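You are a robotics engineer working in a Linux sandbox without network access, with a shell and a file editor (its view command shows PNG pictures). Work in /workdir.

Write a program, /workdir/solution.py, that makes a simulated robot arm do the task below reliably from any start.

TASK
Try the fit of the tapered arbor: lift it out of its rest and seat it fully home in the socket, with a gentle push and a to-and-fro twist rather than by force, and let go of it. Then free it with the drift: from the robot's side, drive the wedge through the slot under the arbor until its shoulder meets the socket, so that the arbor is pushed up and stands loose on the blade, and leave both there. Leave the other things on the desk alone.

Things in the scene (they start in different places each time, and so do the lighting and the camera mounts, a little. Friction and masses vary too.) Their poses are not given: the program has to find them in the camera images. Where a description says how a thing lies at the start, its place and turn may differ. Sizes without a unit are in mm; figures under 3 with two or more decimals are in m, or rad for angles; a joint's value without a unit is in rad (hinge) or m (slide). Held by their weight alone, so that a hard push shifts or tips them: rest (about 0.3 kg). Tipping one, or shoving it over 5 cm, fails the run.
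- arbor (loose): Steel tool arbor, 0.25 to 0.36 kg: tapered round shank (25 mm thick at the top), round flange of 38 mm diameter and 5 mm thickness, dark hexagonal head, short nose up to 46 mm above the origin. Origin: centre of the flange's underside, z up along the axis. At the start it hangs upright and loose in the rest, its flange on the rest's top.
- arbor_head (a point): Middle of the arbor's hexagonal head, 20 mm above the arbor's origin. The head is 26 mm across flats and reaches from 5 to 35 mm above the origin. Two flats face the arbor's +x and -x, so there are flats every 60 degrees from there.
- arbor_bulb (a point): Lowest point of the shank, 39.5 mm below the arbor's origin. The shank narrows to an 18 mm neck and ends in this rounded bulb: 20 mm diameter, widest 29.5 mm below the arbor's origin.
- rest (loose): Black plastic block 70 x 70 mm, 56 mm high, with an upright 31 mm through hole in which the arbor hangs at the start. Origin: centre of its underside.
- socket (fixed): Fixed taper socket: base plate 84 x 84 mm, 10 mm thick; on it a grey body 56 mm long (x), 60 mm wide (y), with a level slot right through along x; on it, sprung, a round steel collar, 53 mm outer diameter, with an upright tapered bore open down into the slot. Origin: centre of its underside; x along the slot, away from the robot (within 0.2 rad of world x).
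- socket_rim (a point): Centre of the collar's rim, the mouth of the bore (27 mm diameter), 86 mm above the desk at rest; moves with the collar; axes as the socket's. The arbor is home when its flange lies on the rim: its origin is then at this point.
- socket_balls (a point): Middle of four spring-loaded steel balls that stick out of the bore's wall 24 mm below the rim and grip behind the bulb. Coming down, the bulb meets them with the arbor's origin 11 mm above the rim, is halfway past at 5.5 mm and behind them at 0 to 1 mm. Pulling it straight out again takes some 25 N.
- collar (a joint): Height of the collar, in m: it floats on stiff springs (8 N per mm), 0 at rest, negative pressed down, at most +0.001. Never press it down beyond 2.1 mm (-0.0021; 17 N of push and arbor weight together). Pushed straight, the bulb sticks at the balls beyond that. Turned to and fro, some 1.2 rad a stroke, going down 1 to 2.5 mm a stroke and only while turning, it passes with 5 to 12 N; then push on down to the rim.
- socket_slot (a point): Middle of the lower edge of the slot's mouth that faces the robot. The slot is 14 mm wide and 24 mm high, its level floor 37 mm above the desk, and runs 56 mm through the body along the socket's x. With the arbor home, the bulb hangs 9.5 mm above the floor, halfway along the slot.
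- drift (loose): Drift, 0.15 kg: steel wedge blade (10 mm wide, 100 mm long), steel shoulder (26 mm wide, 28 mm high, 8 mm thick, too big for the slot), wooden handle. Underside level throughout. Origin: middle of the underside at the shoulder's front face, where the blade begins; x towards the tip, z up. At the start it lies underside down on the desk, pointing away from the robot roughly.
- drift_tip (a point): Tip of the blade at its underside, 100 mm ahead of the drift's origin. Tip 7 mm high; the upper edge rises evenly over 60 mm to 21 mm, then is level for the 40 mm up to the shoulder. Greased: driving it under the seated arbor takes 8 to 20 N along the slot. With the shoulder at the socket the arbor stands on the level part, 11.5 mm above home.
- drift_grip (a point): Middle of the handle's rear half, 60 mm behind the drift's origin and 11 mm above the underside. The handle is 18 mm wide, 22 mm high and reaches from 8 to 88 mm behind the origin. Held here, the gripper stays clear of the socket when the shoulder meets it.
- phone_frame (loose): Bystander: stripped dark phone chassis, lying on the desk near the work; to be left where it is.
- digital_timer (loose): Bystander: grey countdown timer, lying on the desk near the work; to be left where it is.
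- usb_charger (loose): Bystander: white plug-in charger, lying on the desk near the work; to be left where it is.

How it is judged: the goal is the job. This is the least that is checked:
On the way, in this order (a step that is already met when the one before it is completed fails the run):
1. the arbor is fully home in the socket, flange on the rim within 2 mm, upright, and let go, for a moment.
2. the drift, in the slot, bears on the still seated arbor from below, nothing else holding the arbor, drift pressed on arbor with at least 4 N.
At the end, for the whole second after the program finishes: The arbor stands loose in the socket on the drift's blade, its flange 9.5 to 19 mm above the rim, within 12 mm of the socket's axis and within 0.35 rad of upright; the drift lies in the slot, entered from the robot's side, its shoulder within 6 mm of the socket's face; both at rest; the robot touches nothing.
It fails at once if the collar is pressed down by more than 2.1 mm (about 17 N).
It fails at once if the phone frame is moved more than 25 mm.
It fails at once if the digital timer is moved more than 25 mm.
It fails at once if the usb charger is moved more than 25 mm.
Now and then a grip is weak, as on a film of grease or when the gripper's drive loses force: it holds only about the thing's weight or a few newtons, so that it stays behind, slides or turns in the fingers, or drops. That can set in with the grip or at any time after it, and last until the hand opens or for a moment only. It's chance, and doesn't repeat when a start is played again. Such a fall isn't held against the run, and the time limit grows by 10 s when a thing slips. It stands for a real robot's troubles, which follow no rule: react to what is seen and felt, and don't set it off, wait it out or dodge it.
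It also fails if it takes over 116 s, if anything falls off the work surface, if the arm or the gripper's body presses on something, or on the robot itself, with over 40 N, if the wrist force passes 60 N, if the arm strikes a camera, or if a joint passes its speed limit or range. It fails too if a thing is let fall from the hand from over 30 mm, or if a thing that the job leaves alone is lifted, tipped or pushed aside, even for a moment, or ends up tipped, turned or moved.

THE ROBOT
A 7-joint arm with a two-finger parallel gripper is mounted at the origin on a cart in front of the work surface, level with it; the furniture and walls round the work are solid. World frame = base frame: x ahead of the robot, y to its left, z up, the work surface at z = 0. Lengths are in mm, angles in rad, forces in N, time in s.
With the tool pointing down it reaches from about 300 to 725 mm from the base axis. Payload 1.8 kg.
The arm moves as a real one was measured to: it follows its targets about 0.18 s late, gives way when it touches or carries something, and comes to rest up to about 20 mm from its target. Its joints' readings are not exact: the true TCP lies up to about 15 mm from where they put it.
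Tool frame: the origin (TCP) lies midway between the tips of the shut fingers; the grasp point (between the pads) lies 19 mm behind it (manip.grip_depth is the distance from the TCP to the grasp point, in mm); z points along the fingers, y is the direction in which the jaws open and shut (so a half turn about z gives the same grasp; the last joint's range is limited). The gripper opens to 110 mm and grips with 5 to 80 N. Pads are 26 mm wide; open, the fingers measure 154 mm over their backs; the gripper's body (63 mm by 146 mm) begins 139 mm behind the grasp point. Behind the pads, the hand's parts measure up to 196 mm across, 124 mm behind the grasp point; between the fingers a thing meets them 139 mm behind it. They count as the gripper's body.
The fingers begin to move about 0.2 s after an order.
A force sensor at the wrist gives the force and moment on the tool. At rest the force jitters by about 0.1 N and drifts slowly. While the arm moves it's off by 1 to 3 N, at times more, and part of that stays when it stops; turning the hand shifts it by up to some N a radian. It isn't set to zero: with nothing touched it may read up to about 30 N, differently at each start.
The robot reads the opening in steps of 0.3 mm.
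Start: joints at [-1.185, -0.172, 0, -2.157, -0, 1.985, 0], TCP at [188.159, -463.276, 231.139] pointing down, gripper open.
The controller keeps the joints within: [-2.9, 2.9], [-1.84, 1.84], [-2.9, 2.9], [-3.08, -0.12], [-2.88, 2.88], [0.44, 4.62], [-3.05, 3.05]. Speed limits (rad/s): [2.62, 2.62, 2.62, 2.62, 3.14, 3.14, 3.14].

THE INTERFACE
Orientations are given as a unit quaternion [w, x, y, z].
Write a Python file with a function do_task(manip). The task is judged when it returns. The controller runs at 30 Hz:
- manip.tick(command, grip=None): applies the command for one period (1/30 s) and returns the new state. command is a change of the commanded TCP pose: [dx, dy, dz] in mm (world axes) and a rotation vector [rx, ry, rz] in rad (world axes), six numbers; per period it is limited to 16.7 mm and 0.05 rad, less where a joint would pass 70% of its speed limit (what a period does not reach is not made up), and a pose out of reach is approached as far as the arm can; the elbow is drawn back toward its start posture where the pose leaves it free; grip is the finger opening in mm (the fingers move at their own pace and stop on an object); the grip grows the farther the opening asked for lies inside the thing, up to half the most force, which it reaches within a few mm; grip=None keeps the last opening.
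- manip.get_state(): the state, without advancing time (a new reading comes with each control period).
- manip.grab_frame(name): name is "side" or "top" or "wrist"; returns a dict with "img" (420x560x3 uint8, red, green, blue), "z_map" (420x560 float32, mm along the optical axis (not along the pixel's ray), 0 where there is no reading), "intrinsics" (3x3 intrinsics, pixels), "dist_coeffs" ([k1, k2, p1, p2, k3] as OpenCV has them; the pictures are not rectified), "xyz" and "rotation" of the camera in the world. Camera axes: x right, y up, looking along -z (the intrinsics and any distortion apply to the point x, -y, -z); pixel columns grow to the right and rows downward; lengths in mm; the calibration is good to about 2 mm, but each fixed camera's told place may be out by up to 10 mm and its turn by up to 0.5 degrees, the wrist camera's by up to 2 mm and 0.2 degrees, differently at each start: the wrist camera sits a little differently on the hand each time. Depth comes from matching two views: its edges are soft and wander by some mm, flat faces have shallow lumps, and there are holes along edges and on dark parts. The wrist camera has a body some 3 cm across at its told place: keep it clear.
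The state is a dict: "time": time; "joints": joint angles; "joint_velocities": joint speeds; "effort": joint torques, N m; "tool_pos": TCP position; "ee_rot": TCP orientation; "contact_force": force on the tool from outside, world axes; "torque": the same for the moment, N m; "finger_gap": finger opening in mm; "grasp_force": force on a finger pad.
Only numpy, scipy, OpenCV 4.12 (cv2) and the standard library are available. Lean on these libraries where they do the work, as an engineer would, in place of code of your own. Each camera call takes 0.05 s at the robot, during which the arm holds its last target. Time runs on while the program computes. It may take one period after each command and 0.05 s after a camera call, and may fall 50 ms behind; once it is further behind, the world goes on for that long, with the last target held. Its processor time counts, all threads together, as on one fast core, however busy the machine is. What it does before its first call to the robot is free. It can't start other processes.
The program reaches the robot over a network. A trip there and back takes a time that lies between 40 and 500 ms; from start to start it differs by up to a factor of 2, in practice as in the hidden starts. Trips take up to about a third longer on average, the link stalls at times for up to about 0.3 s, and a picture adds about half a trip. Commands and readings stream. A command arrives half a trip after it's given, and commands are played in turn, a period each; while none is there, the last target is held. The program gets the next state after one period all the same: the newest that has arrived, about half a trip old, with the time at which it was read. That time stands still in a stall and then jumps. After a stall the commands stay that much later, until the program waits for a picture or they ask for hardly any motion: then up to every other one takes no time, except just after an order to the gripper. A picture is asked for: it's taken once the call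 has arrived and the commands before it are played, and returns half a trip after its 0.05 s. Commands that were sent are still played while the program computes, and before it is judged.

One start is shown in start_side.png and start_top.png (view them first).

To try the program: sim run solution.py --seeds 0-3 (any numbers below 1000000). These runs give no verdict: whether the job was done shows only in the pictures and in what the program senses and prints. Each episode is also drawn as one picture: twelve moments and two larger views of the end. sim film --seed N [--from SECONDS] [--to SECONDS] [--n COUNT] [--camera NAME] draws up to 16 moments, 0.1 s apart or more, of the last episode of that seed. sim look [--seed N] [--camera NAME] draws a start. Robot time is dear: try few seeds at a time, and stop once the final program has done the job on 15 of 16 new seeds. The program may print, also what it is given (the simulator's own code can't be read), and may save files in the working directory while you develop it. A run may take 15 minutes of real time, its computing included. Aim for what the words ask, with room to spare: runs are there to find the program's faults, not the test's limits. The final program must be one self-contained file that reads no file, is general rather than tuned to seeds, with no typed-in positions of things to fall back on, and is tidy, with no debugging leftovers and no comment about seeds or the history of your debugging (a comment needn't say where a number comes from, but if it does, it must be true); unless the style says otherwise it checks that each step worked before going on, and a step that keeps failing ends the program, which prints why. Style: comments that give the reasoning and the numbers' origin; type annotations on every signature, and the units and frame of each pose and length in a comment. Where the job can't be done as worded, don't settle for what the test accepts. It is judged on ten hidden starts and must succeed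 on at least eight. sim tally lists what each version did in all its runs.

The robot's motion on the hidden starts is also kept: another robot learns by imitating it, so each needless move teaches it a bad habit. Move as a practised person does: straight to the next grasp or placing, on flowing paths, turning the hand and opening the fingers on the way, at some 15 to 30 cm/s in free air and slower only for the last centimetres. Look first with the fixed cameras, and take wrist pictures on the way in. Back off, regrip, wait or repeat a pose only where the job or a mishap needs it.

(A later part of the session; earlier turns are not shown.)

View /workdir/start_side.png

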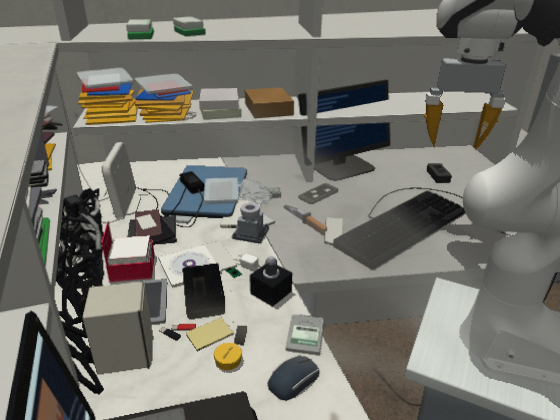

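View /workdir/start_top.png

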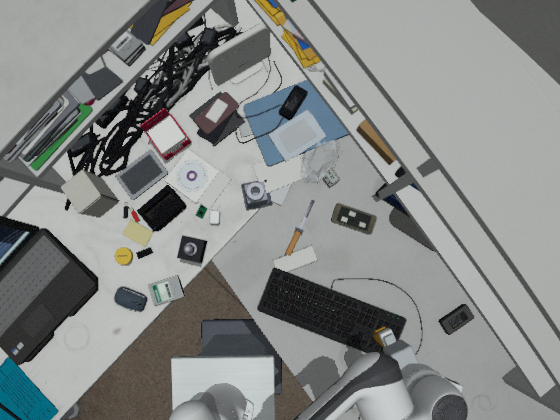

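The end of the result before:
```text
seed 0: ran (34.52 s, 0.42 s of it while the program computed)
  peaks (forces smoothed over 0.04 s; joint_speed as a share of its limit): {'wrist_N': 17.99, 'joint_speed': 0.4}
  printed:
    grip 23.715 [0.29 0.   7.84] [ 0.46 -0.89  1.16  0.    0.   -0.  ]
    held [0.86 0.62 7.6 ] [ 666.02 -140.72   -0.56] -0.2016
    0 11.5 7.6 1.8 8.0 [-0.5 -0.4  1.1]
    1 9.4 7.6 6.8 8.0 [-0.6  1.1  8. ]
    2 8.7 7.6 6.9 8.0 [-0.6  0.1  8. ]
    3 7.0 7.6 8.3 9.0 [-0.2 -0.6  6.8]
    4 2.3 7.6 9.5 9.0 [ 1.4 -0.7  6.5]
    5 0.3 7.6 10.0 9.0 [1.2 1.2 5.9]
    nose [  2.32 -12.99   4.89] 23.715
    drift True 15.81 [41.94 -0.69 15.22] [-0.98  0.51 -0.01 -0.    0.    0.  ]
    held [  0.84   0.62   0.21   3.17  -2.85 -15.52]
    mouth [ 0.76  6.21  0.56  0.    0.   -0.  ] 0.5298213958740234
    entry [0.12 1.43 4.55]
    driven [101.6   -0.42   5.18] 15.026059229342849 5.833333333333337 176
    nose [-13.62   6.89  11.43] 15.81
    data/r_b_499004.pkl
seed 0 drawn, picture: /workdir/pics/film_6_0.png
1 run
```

```bash
cd /workdir; python3 dev/pl.py data/r_b_499004.pkl 23.5 34; cat > dev/frames.py <<'E'
from lib import *
log,fr=pickle.load(open(sys.argv[1],'rb'))
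ims=[]
for n,i,f in fr[1:]:
    im=(255*(f['img'][...,::-1]/255.)**.7).astype(np.uint8);cv2.putText(im,'%s %.1f'%(n,log[min(i,len(log)-1)]['time']),(3,14),0,.5,(0,255,0));ims.append(im)
sheet(ims,'pics/m.png',3)
E
python3 dev/frames.py data/r_b_499004.pkl
```

View /workdir/pics/p.png

View /workdir/pics/m.png

```text
[('top', np.float64(0.5)), ('wrist', np.float64(4.2)), ('wrist', np.float64(8.6)), ('wrist', np.float64(17.6)), ('wrist', np.float64(20.2)), ('wrist', np.float64(24.1)), ('wrist', np.float64(31.3)), ('wrist', np.float64(32.4))]
```

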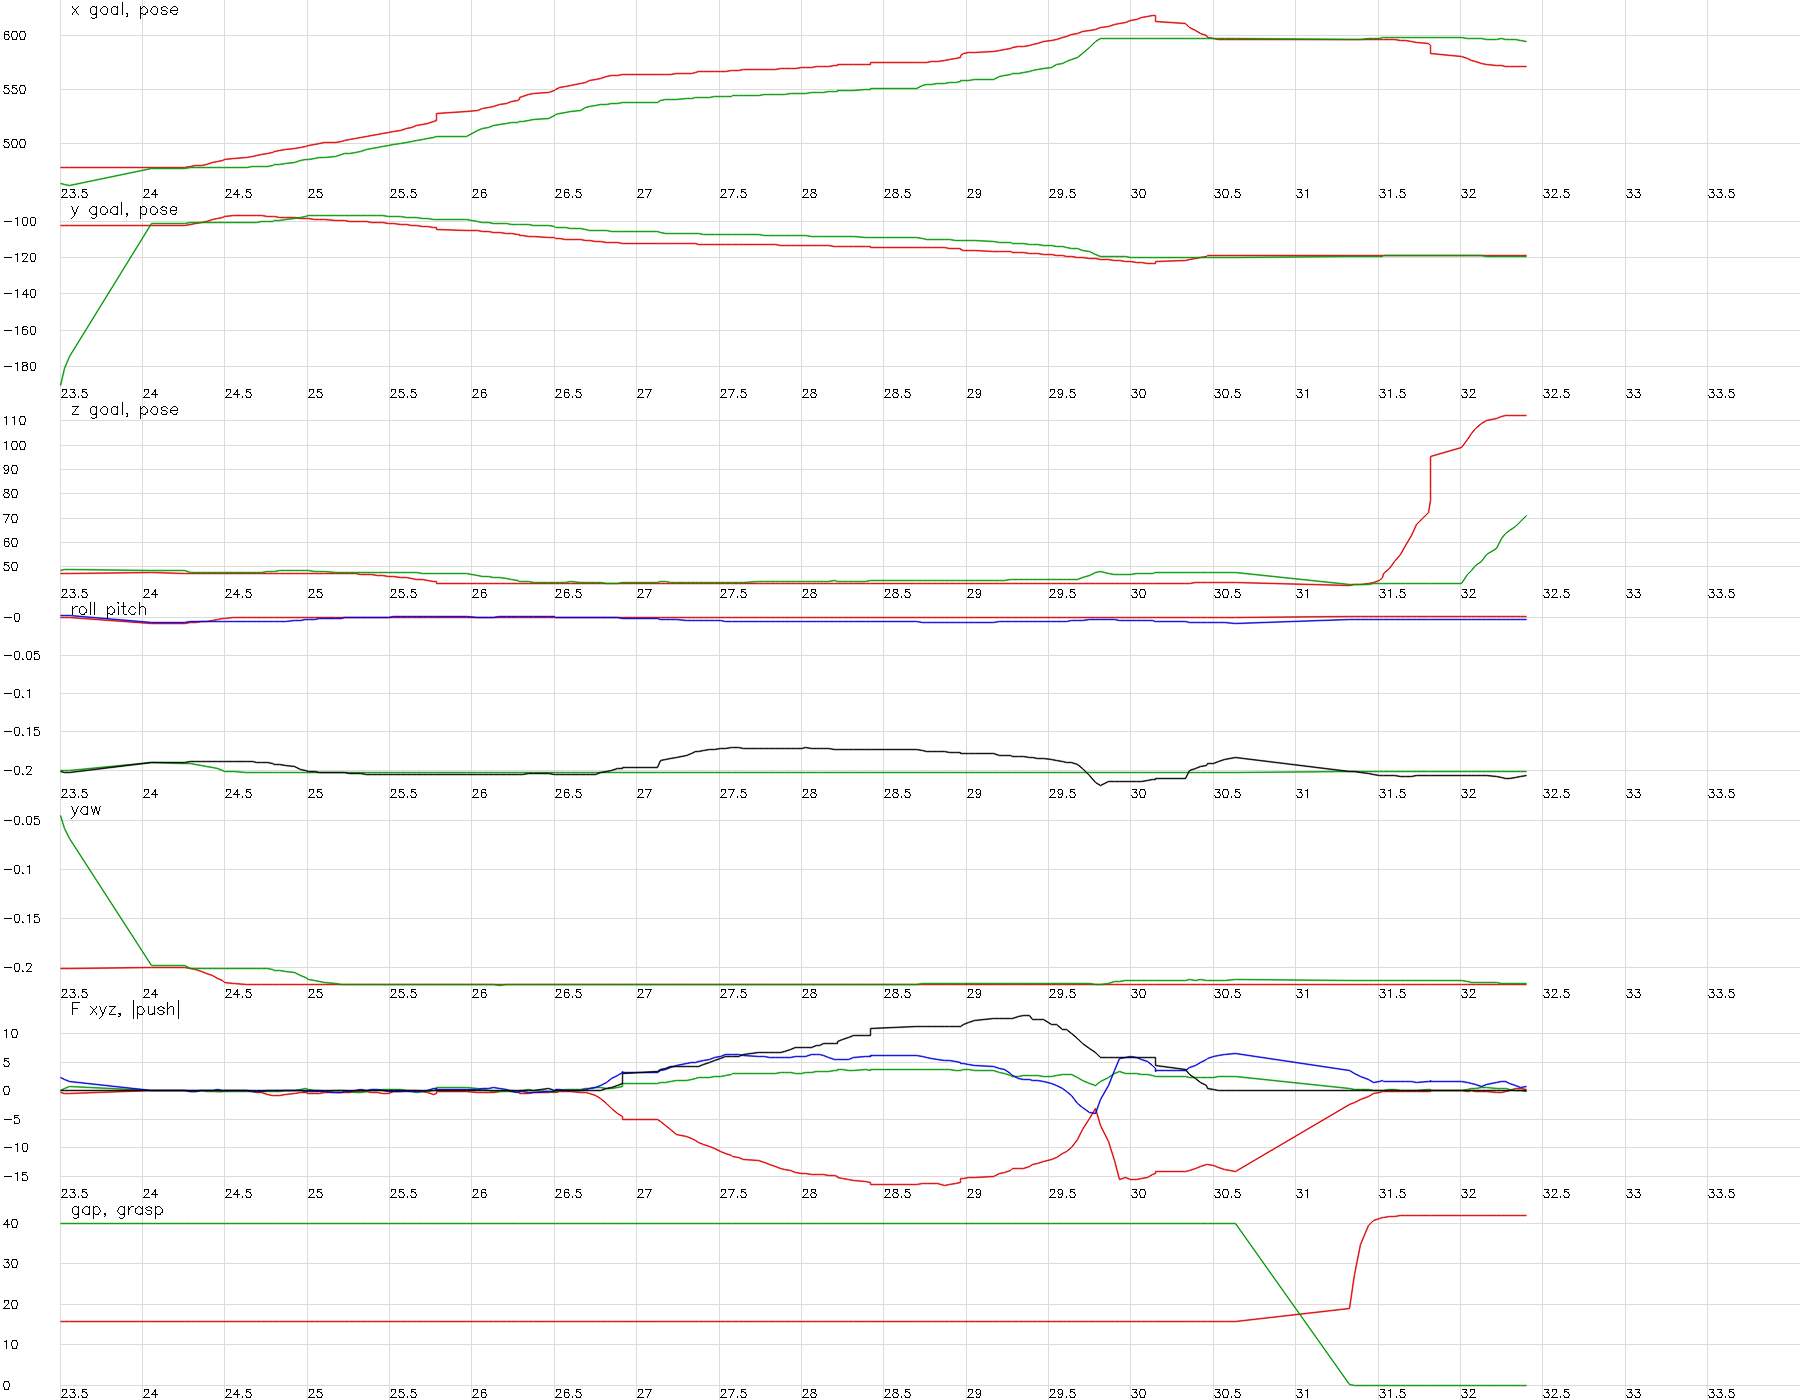

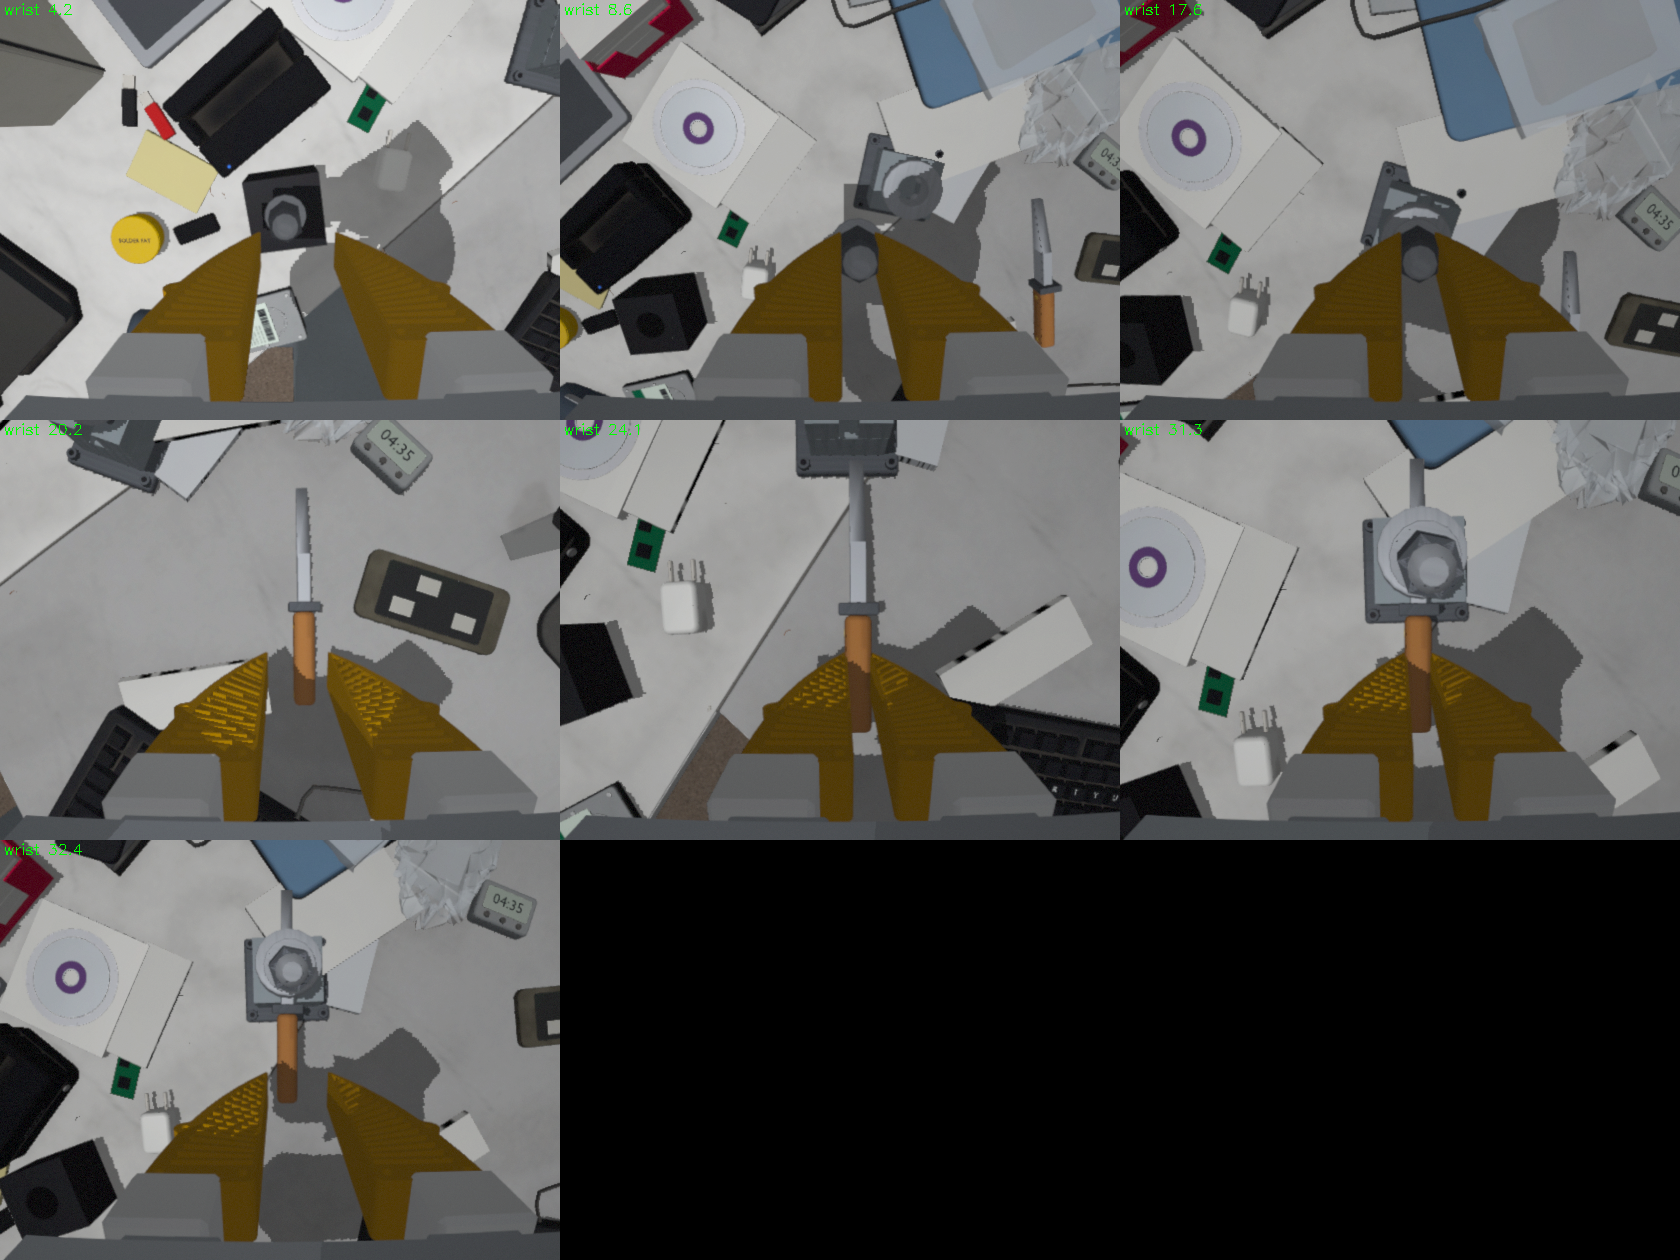

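```bash
cd /workdir; cat > dev/t2.py <<'E'
from lib import *
log,fr=pickle.load(open('data/r_b_499004.pkl','rb'))
V=[None]+[view(f) for n,i,f in fr[1:]]
top=S.survey(fr[0][2]);so=S.measure_socket(V[2],S.spot_socket(top))
GRIP = S.hand_down([-45, 0, 6.5], 0, .2);held=S.Pose(np.array([41.94,0,15.22]),GRIP.inverse().R)
h=S.measure_held_drift(V[5],held);m,sup=S.measure_mouth(V[5],so)
E_=np.vstack([S.BODY_EDGES,S.MOUTH_EDGES])
ims=[draw(V[5],[(E_,m),(S.BLADE_EDGES,V[5].hand@h)],m.at([-40,0,20]),60,900),draw(V[5],[(S.BLADE_EDGES,V[5].hand@h),(S.HANDLE_EDGES,V[5].hand@h)],(V[5].hand@h).at([10,0,20]),150,900)]
ims+=[draw(V[5],[],m.at([-40,0,20]),60,900),draw(V[6],[(E_,m),(S.COLLAR_EDGES,m),(S.BLADE_EDGES,V[6].hand@h)],m.at([0,0,50]),110,900)]
sheet(ims,'pics/m.png',2)
mouth=m@S.upright([-28,0,37],0)
for l in log:
    if 24<l['time']<26.3: 
        f=lambda k:mouth.inverse()@S.Pose(*l[k])@h@S.upright([100,0,0],0)
        print('%.2f'%l['time'],f('goal').p,'%.3f'%f('goal').yaw,f('pose').p,'%.3f'%f('pose').yaw,l['trim']*[1,1,1,1e3,1e3,1e3],l['slide'])
E
python3 dev/t2.py
```

View /workdir/pics/m.png

```text
24.06 [-18.5   -5.21   2.07] 0.017 [-19.86  -4.26   2.93] 0.019 [-1.14  1.39  0.71 -0.03  2.86 -3.46] [ 1.  1. -1.  1. -1. -1.  1.]
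24.26 [-18.23  -5.12   2.09] 0.016 [-19.86  -4.26   2.93] 0.019 [-1.11  1.36  0.67 -0.08  2.85 -3.52] [ 1.    1.   -1.    1.   -1.   -0.89  1.  ]
24.29 [-17.83  -4.85   2.17] 0.016 [-18.82  -3.5    1.84] 0.016 [-1.12  1.29  0.67 -0.2   2.81 -3.5 ] [ 1.    1.   -1.    1.   -1.   -0.47  1.  ]
24.32 [-17.3   -4.43   2.28] 0.014 [-18.72  -3.49   1.84] 0.016 [-1.13  1.23  0.67 -0.31  2.76 -3.48] [ 1.    1.   -1.    1.   -1.    0.23  1.  ]
24.36 [-16.63  -3.88   2.43] 0.013 [-18.66  -3.46   1.86] 0.016 [-1.14  1.16  0.67 -0.43  2.72 -3.46] [ 1.  1. -1.  1. -1.  1.  1.]
24.39 [-15.83  -3.24   2.6 ] 0.011 [-18.64  -3.48   1.86] 0.016 [-1.16  1.09  0.67 -0.54  2.68 -3.44] [ 1.  1. -1.  1. -1.  1.  1.]
24.43 [-14.93  -2.55   2.78] 0.009 [-18.6   -3.47   1.9 ] 0.016 [-1.17  1.02  0.66 -0.66  2.63 -3.41] [ 1.  1. -1.  1. -1.  1.  1.]
24.46 [-14.03  -1.86   2.97] 0.007 [-18.56  -3.46   1.95] 0.016 [-1.19  0.96  0.66 -0.78  2.6  -3.39] [ 1.  1. -1.  1. -1.  1.  1.]
24.48 [-13.13  -1.22   3.14] 0.005 [-18.53  -3.47   1.98] 0.016 [-1.21  0.89  0.66 -0.89  2.56 -3.37] [ 1.  1. -1.  1. -1.  1.  1.]
24.50 [-12.23  -0.67   3.29] 0.003 [-18.55  -3.48   1.95] 0.016 [-1.22  0.82  0.65 -1.01  2.53 -3.34] [ 1.  1. -1.  1. -1.  1.  1.]
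24.55 [-11.33  -0.25   3.4 ] 0.002 [-18.57  -3.48   1.94] 0.016 [-1.23  0.76  0.65 -1.12  2.49 -3.32] [ 1.  1. -1.  1. -1.  1.  1.]
24.63 [-10.43   0.02   3.47] 0.001 [-18.56  -3.49   1.94] 0.016 [-1.24  0.69  0.64 -1.23  2.45 -3.3 ] [ 1.  1. -1.  1. -1.  1.  1.]
24.67 [-9.53  0.11  3.5 ] 0.001 [-18.42  -3.5    2.06] 0.016 [-1.24  0.64  0.64 -1.33  2.42 -3.3 ] [ 1.    1.   -1.    1.   -1.    0.92  1.  ]
24.69 [-8.63  0.11  3.5 ] 0.001 [-18.22  -3.39   2.19] 0.016 [-1.24  0.6   0.63 -1.4   2.4  -3.3 ] [ 1.    1.   -1.    1.   -1.    0.65  1.  ]
24.73 [-7.73  0.11  3.5 ] 0.001 [-18.04  -3.31   2.26] 0.016 [-1.24  0.59  0.61 -1.45  2.38 -3.3 ] [ 1.    1.   -1.    1.   -1.    0.37  1.  ]
24.76 [-6.83  0.11  3.5 ] 0.001 [-17.65  -3.08   2.48] 0.016 [-1.24  0.59  0.6  -1.47  2.38 -3.3 ] [ 1.   1.  -1.   1.  -1.   0.1  1. ]
24.79 [-5.93  0.11  3.5 ] 0.001 [-17.17  -2.78   2.73] 0.015 [-1.24  0.59  0.57 -1.47  2.38 -3.3 ] [ 1.    1.   -1.    1.   -1.   -0.18  1.  ]
24.80 [-5.03  0.11  3.5 ] 0.001 [-16.45  -2.34   3.08] 0.014 [-1.24  0.59  0.54 -1.47  2.38 -3.3 ] [ 1.    1.   -1.    1.   -1.   -0.46  1.  ]
24.83 [-4.13  0.11  3.5 ] 0.001 [-16.25  -2.22   3.2 ] 0.014 [-1.24  0.59  0.51 -1.47  2.38 -3.3 ] [ 1.    1.   -1.    1.   -1.   -0.75  1.  ]
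24.87 [-3.23  0.11  3.5 ] 0.001 [-15.48  -1.74   3.55] 0.013 [-1.24  0.59  0.48 -1.47  2.38 -3.3 ] [ 1.  1. -1.  1. -1. -1.  1.]
24.93 [-2.33  0.11  3.5 ] 0.001 [-14.72  -1.24   3.84] 0.012 [-1.24  0.59  0.44 -1.47  2.38 -3.3 ] [ 1.  1. -1.  1. -1. -1.  1.]
24.96 [-1.43  0.11  3.5 ] 0.001 [-13.38  -0.54   4.23] 0.009 [-1.24  0.59  0.4  -1.47  2.38 -3.3 ] [ 1.  1. -1.  1. -1. -1.  1.]
24.99 [-0.53  0.11  3.5 ] 0.001 [-12.64  -0.23   4.39] 0.007 [-1.24  0.59  0.37 -1.47  2.38 -3.3 ] [ 1.  1. -1.  1. -1. -1.  1.]
25.01 [0.37 0.11 3.5 ] 0.001 [-11.91   0.04   4.5 ] 0.006 [-1.24  0.59  0.33 -1.47  2.38 -3.3 ] [ 1.  1. -1.  1. -1. -1.  1.]
25.04 [1.27 0.11 3.5 ] 0.001 [-11.58   0.13   4.52] 0.005 [-1.24  0.59  0.3  -1.47  2.38 -3.3 ] [ 1.  1. -1.  1. -1. -1.  1.]
25.07 [2.17 0.11 3.5 ] 0.001 [-10.87   0.18   4.54] 0.003 [-1.24  0.59  0.27 -1.47  2.38 -3.3 ] [ 1.  1. -1.  1. -1. -1.  1.]
25.11 [3.07 0.11 3.5 ] 0.001 [-10.32   0.21   4.4 ] 0.002 [-1.24  0.59  0.24 -1.47  2.38 -3.3 ] [ 1.  1. -1.  1. -1. -1.  1.]
25.18 [3.97 0.11 3.5 ] 0.001 [-9.72  0.21  4.26] 0.001 [-1.24  0.59  0.21 -1.47  2.38 -3.3 ] [ 1.  1. -1.  1. -1. -1.  1.]
25.21 [4.87 0.11 3.5 ] 0.001 [-8.15  0.28  4.21] 0.001 [-1.24  0.59  0.19 -1.46  2.39 -3.29] [ 1.  1. -1.  1. -1. -1.  1.]
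25.23 [5.77 0.11 3.5 ] 0.001 [-7.24  0.41  4.24] 0.000 [-1.24  0.59  0.17 -1.44  2.4  -3.27] [ 1.  1. -1.  1. -1. -1.  1.]
25.26 [6.67 0.11 3.5 ] 0.001 [-6.72  0.5   4.33] 0.000 [-1.24  0.59  0.14 -1.41  2.43 -3.26] [ 1.  1. -1.  1. -1. -1.  1.]
25.29 [7.57 0.11 3.5 ] 0.001 [-5.72  0.7   4.4 ] 0.000 [-1.24  0.59  0.12 -1.39  2.48 -3.24] [ 1.  1. -1.  1. -1. -1.  1.]
25.32 [8.47 0.11 3.42] 0.001 [-4.7   0.91  4.5 ] 0.000 [-1.24  0.59  0.09 -1.36  2.54 -3.22] [ 1.  1. -1.  1. -1. -1.  1.]
25.36 [9.37 0.11 3.24] 0.001 [-3.68  1.07  4.55] 0.001 [-1.24  0.58  0.06 -1.35  2.62 -3.21] [ 1.  1. -1.  1. -1. -1.  1.]
25.39 [10.27  0.11  3.06] 0.001 [-2.69  1.22  4.58] 0.001 [-1.24  0.57  0.04 -1.33  2.7  -3.2 ] [ 1.  1. -1.  1. -1. -1.  1.]
25.43 [11.17  0.11  2.88] 0.001 [-1.69  1.38  4.61] 0.001 [-1.24  0.55  0.01 -1.32  2.79 -3.19] [ 1.  1. -1.  1. -1. -1.  1.]
25.46 [12.07  0.11  2.7 ] 0.001 [-0.73  1.5   4.57] 0.001 [-1.24  0.53 -0.02 -1.31  2.89 -3.19] [ 1.  1. -1.  1. -1. -1.  1.]
25.49 [12.97  0.11  2.52] 0.001 [0.21 1.53 4.55] 0.001 [-1.24  0.53 -0.02 -1.31  2.89 -3.19] [ 1.  1. -1.  1. -1. -1.  1.]
25.52 [14.    0.11  2.32] 0.001 [1.16 1.51 4.52] 0.001 [-1.24  0.53 -0.02 -1.31  2.89 -3.19] [ 1.  1. -1.  1. -1. -1.  1.]
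25.57 [15.17  0.11  2.08] 0.001 [2.08 1.54 4.46] 0.001 [-1.24  0.53 -0.02 -1.31  2.89 -3.19] [ 1.  1. -1.  1. -1. -1.  1.]
25.60 [16.47  0.11  1.82] 0.001 [3.21 1.53 4.4 ] 0.001 [-1.24  0.53 -0.02 -1.31  2.89 -3.19] [ 1.  1. -1.  1. -1. -1.  1.]
25.63 [17.8   0.11  1.56] 0.001 [4.15 1.48 4.38] 0.001 [-1.24  0.53 -0.02 -1.31  2.89 -3.19] [ 1.  1. -1.  1. -1. -1.  1.]
25.67 [19.14  0.11  1.29] 0.001 [5.02 1.45 4.28] 0.001 [-1.24  0.53 -0.02 -1.31  2.89 -3.19] [ 1.  1. -1.  1. -1. -1.  1.]
25.70 [20.47  0.11  1.02] 0.001 [5.93 1.41 4.25] 0.001 [-1.24  0.53 -0.02 -1.31  2.89 -3.19] [ 1.  1. -1.  1. -1. -1.  1.]
25.73 [21.8   0.11  0.76] 0.001 [6.82 1.42 4.18] 0.001 [-1.24  0.53 -0.02 -1.31  2.89 -3.19] [ 1.  1. -1.  1. -1. -1.  1.]
25.77 [23.14  0.11  0.49] 0.001 [7.69 1.37 4.12] 0.001 [-1.24  0.53 -0.02 -1.31  2.89 -3.19] [ 1.  1. -1.  1. -1. -1.  1.]
25.78 [24.47  0.11  0.22] 0.001 [8.55 1.33 3.98] 0.001 [-1.24  0.53 -0.02 -1.31  2.89 -3.19] [ 1.  1. -1.  1. -1. -1.  1.]
25.78 [25.8   0.11 -0.04] 0.001 [9.   1.32 3.94] 0.001 [-1.24  0.53 -0.02 -1.31  2.89 -3.19] [ 1.  1. -1.  1. -1. -1.  1.]
25.78 [27.14  0.11 -0.31] 0.001 [9.   1.32 3.94] 0.001 [-1.24  0.53 -0.02 -1.31  2.89 -3.19] [ 1.  1. -1.  1. -1. -1.  1.]
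25.78 [28.47  0.11 -0.5 ] 0.001 [9.   1.32 3.94] 0.001 [-1.24  0.53 -0.02 -1.31  2.89 -3.19] [ 1.  1. -1.  1. -1. -1.  1.]
25.78 [29.8   0.11 -0.5 ] 0.001 [9.   1.32 3.94] 0.001 [-1.24  0.53 -0.02 -1.31  2.89 -3.19] [ 1.  1. -1.  1. -1. -1.  1.]
25.78 [31.14  0.11 -0.5 ] 0.001 [9.   1.32 3.94] 0.001 [-1.24  0.53 -0.02 -1.31  2.89 -3.19] [ 1.  1. -1.  1. -1. -1.  1.]
25.97 [32.47  0.11 -0.5 ] 0.001 [9.   1.32 3.94] 0.001 [-1.24  0.53 -0.02 -1.31  2.89 -3.19] [ 1.  1. -1.  1. -1. -1.  1.]
26.03 [33.8   0.11 -0.5 ] 0.001 [14.18  1.28  3.17] 0.001 [-1.24  0.53 -0.02 -1.31  2.89 -3.19] [ 1.  1. -1.  1. -1. -1.  1.]
26.07 [35.14  0.11 -0.5 ] 0.001 [16.52  1.26  2.89] 0.001 [-1.24  0.53 -0.02 -1.31  2.89 -3.19] [ 1.  1. -1.  1. -1. -1.  1.]
26.10 [36.47  0.11 -0.5 ] 0.001 [17.74  1.29  2.7 ] 0.001 [-1.24  0.53 -0.02 -1.31  2.89 -3.19] [ 1.  1. -1.  1. -1. -1.  1.]
26.13 [37.8   0.11 -0.5 ] 0.001 [18.94  1.32  2.53] 0.001 [-1.24  0.53 -0.02 -1.31  2.89 -3.19] [ 1.  1. -1.  1. -1. -1.  1.]
26.17 [39.14  0.11 -0.5 ] 0.001 [19.99  1.34  2.25] 0.001 [-1.24  0.53 -0.02 -1.31  2.89 -3.19] [ 1.  1. -1.  1. -1. -1.  1.]
26.21 [40.47  0.11 -0.5 ] 0.001 [20.88  1.42  1.95] 0.001 [-1.24  0.53 -0.02 -1.31  2.89 -3.19] [ 1.  1. -1.  1. -1. -1.  1.]
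26.24 [41.8   0.11 -0.5 ] 0.001 [21.76  1.46  1.53] 0.001 [-1.24  0.53 -0.02 -1.31  2.89 -3.19] [ 1.  1. -1.  1. -1. -1.  1.]
26.27 [43.14  0.11 -0.5 ] 0.001 [22.37  1.51  1.19] 0.001 [-1.24  0.53 -0.02 -1.31  2.89 -3.19] [ 1.  1. -1.  1. -1. -1.  1.]
26.29 [44.47  0.11 -0.5 ] 0.001 [23.    1.47  0.88] 0.001 [-1.24  0.53 -0.02 -1.31  2.89 -3.19] [ 1.  1. -1.  1. -1. -1.  1.]
26.29 [45.8   0.11 -0.5 ] 0.001 [23.36  1.45  0.77] 0.001 [-1.24  0.53 -0.02 -1.31  2.89 -3.19] [ 1.  1. -1.  1. -1. -1.  1.]
```

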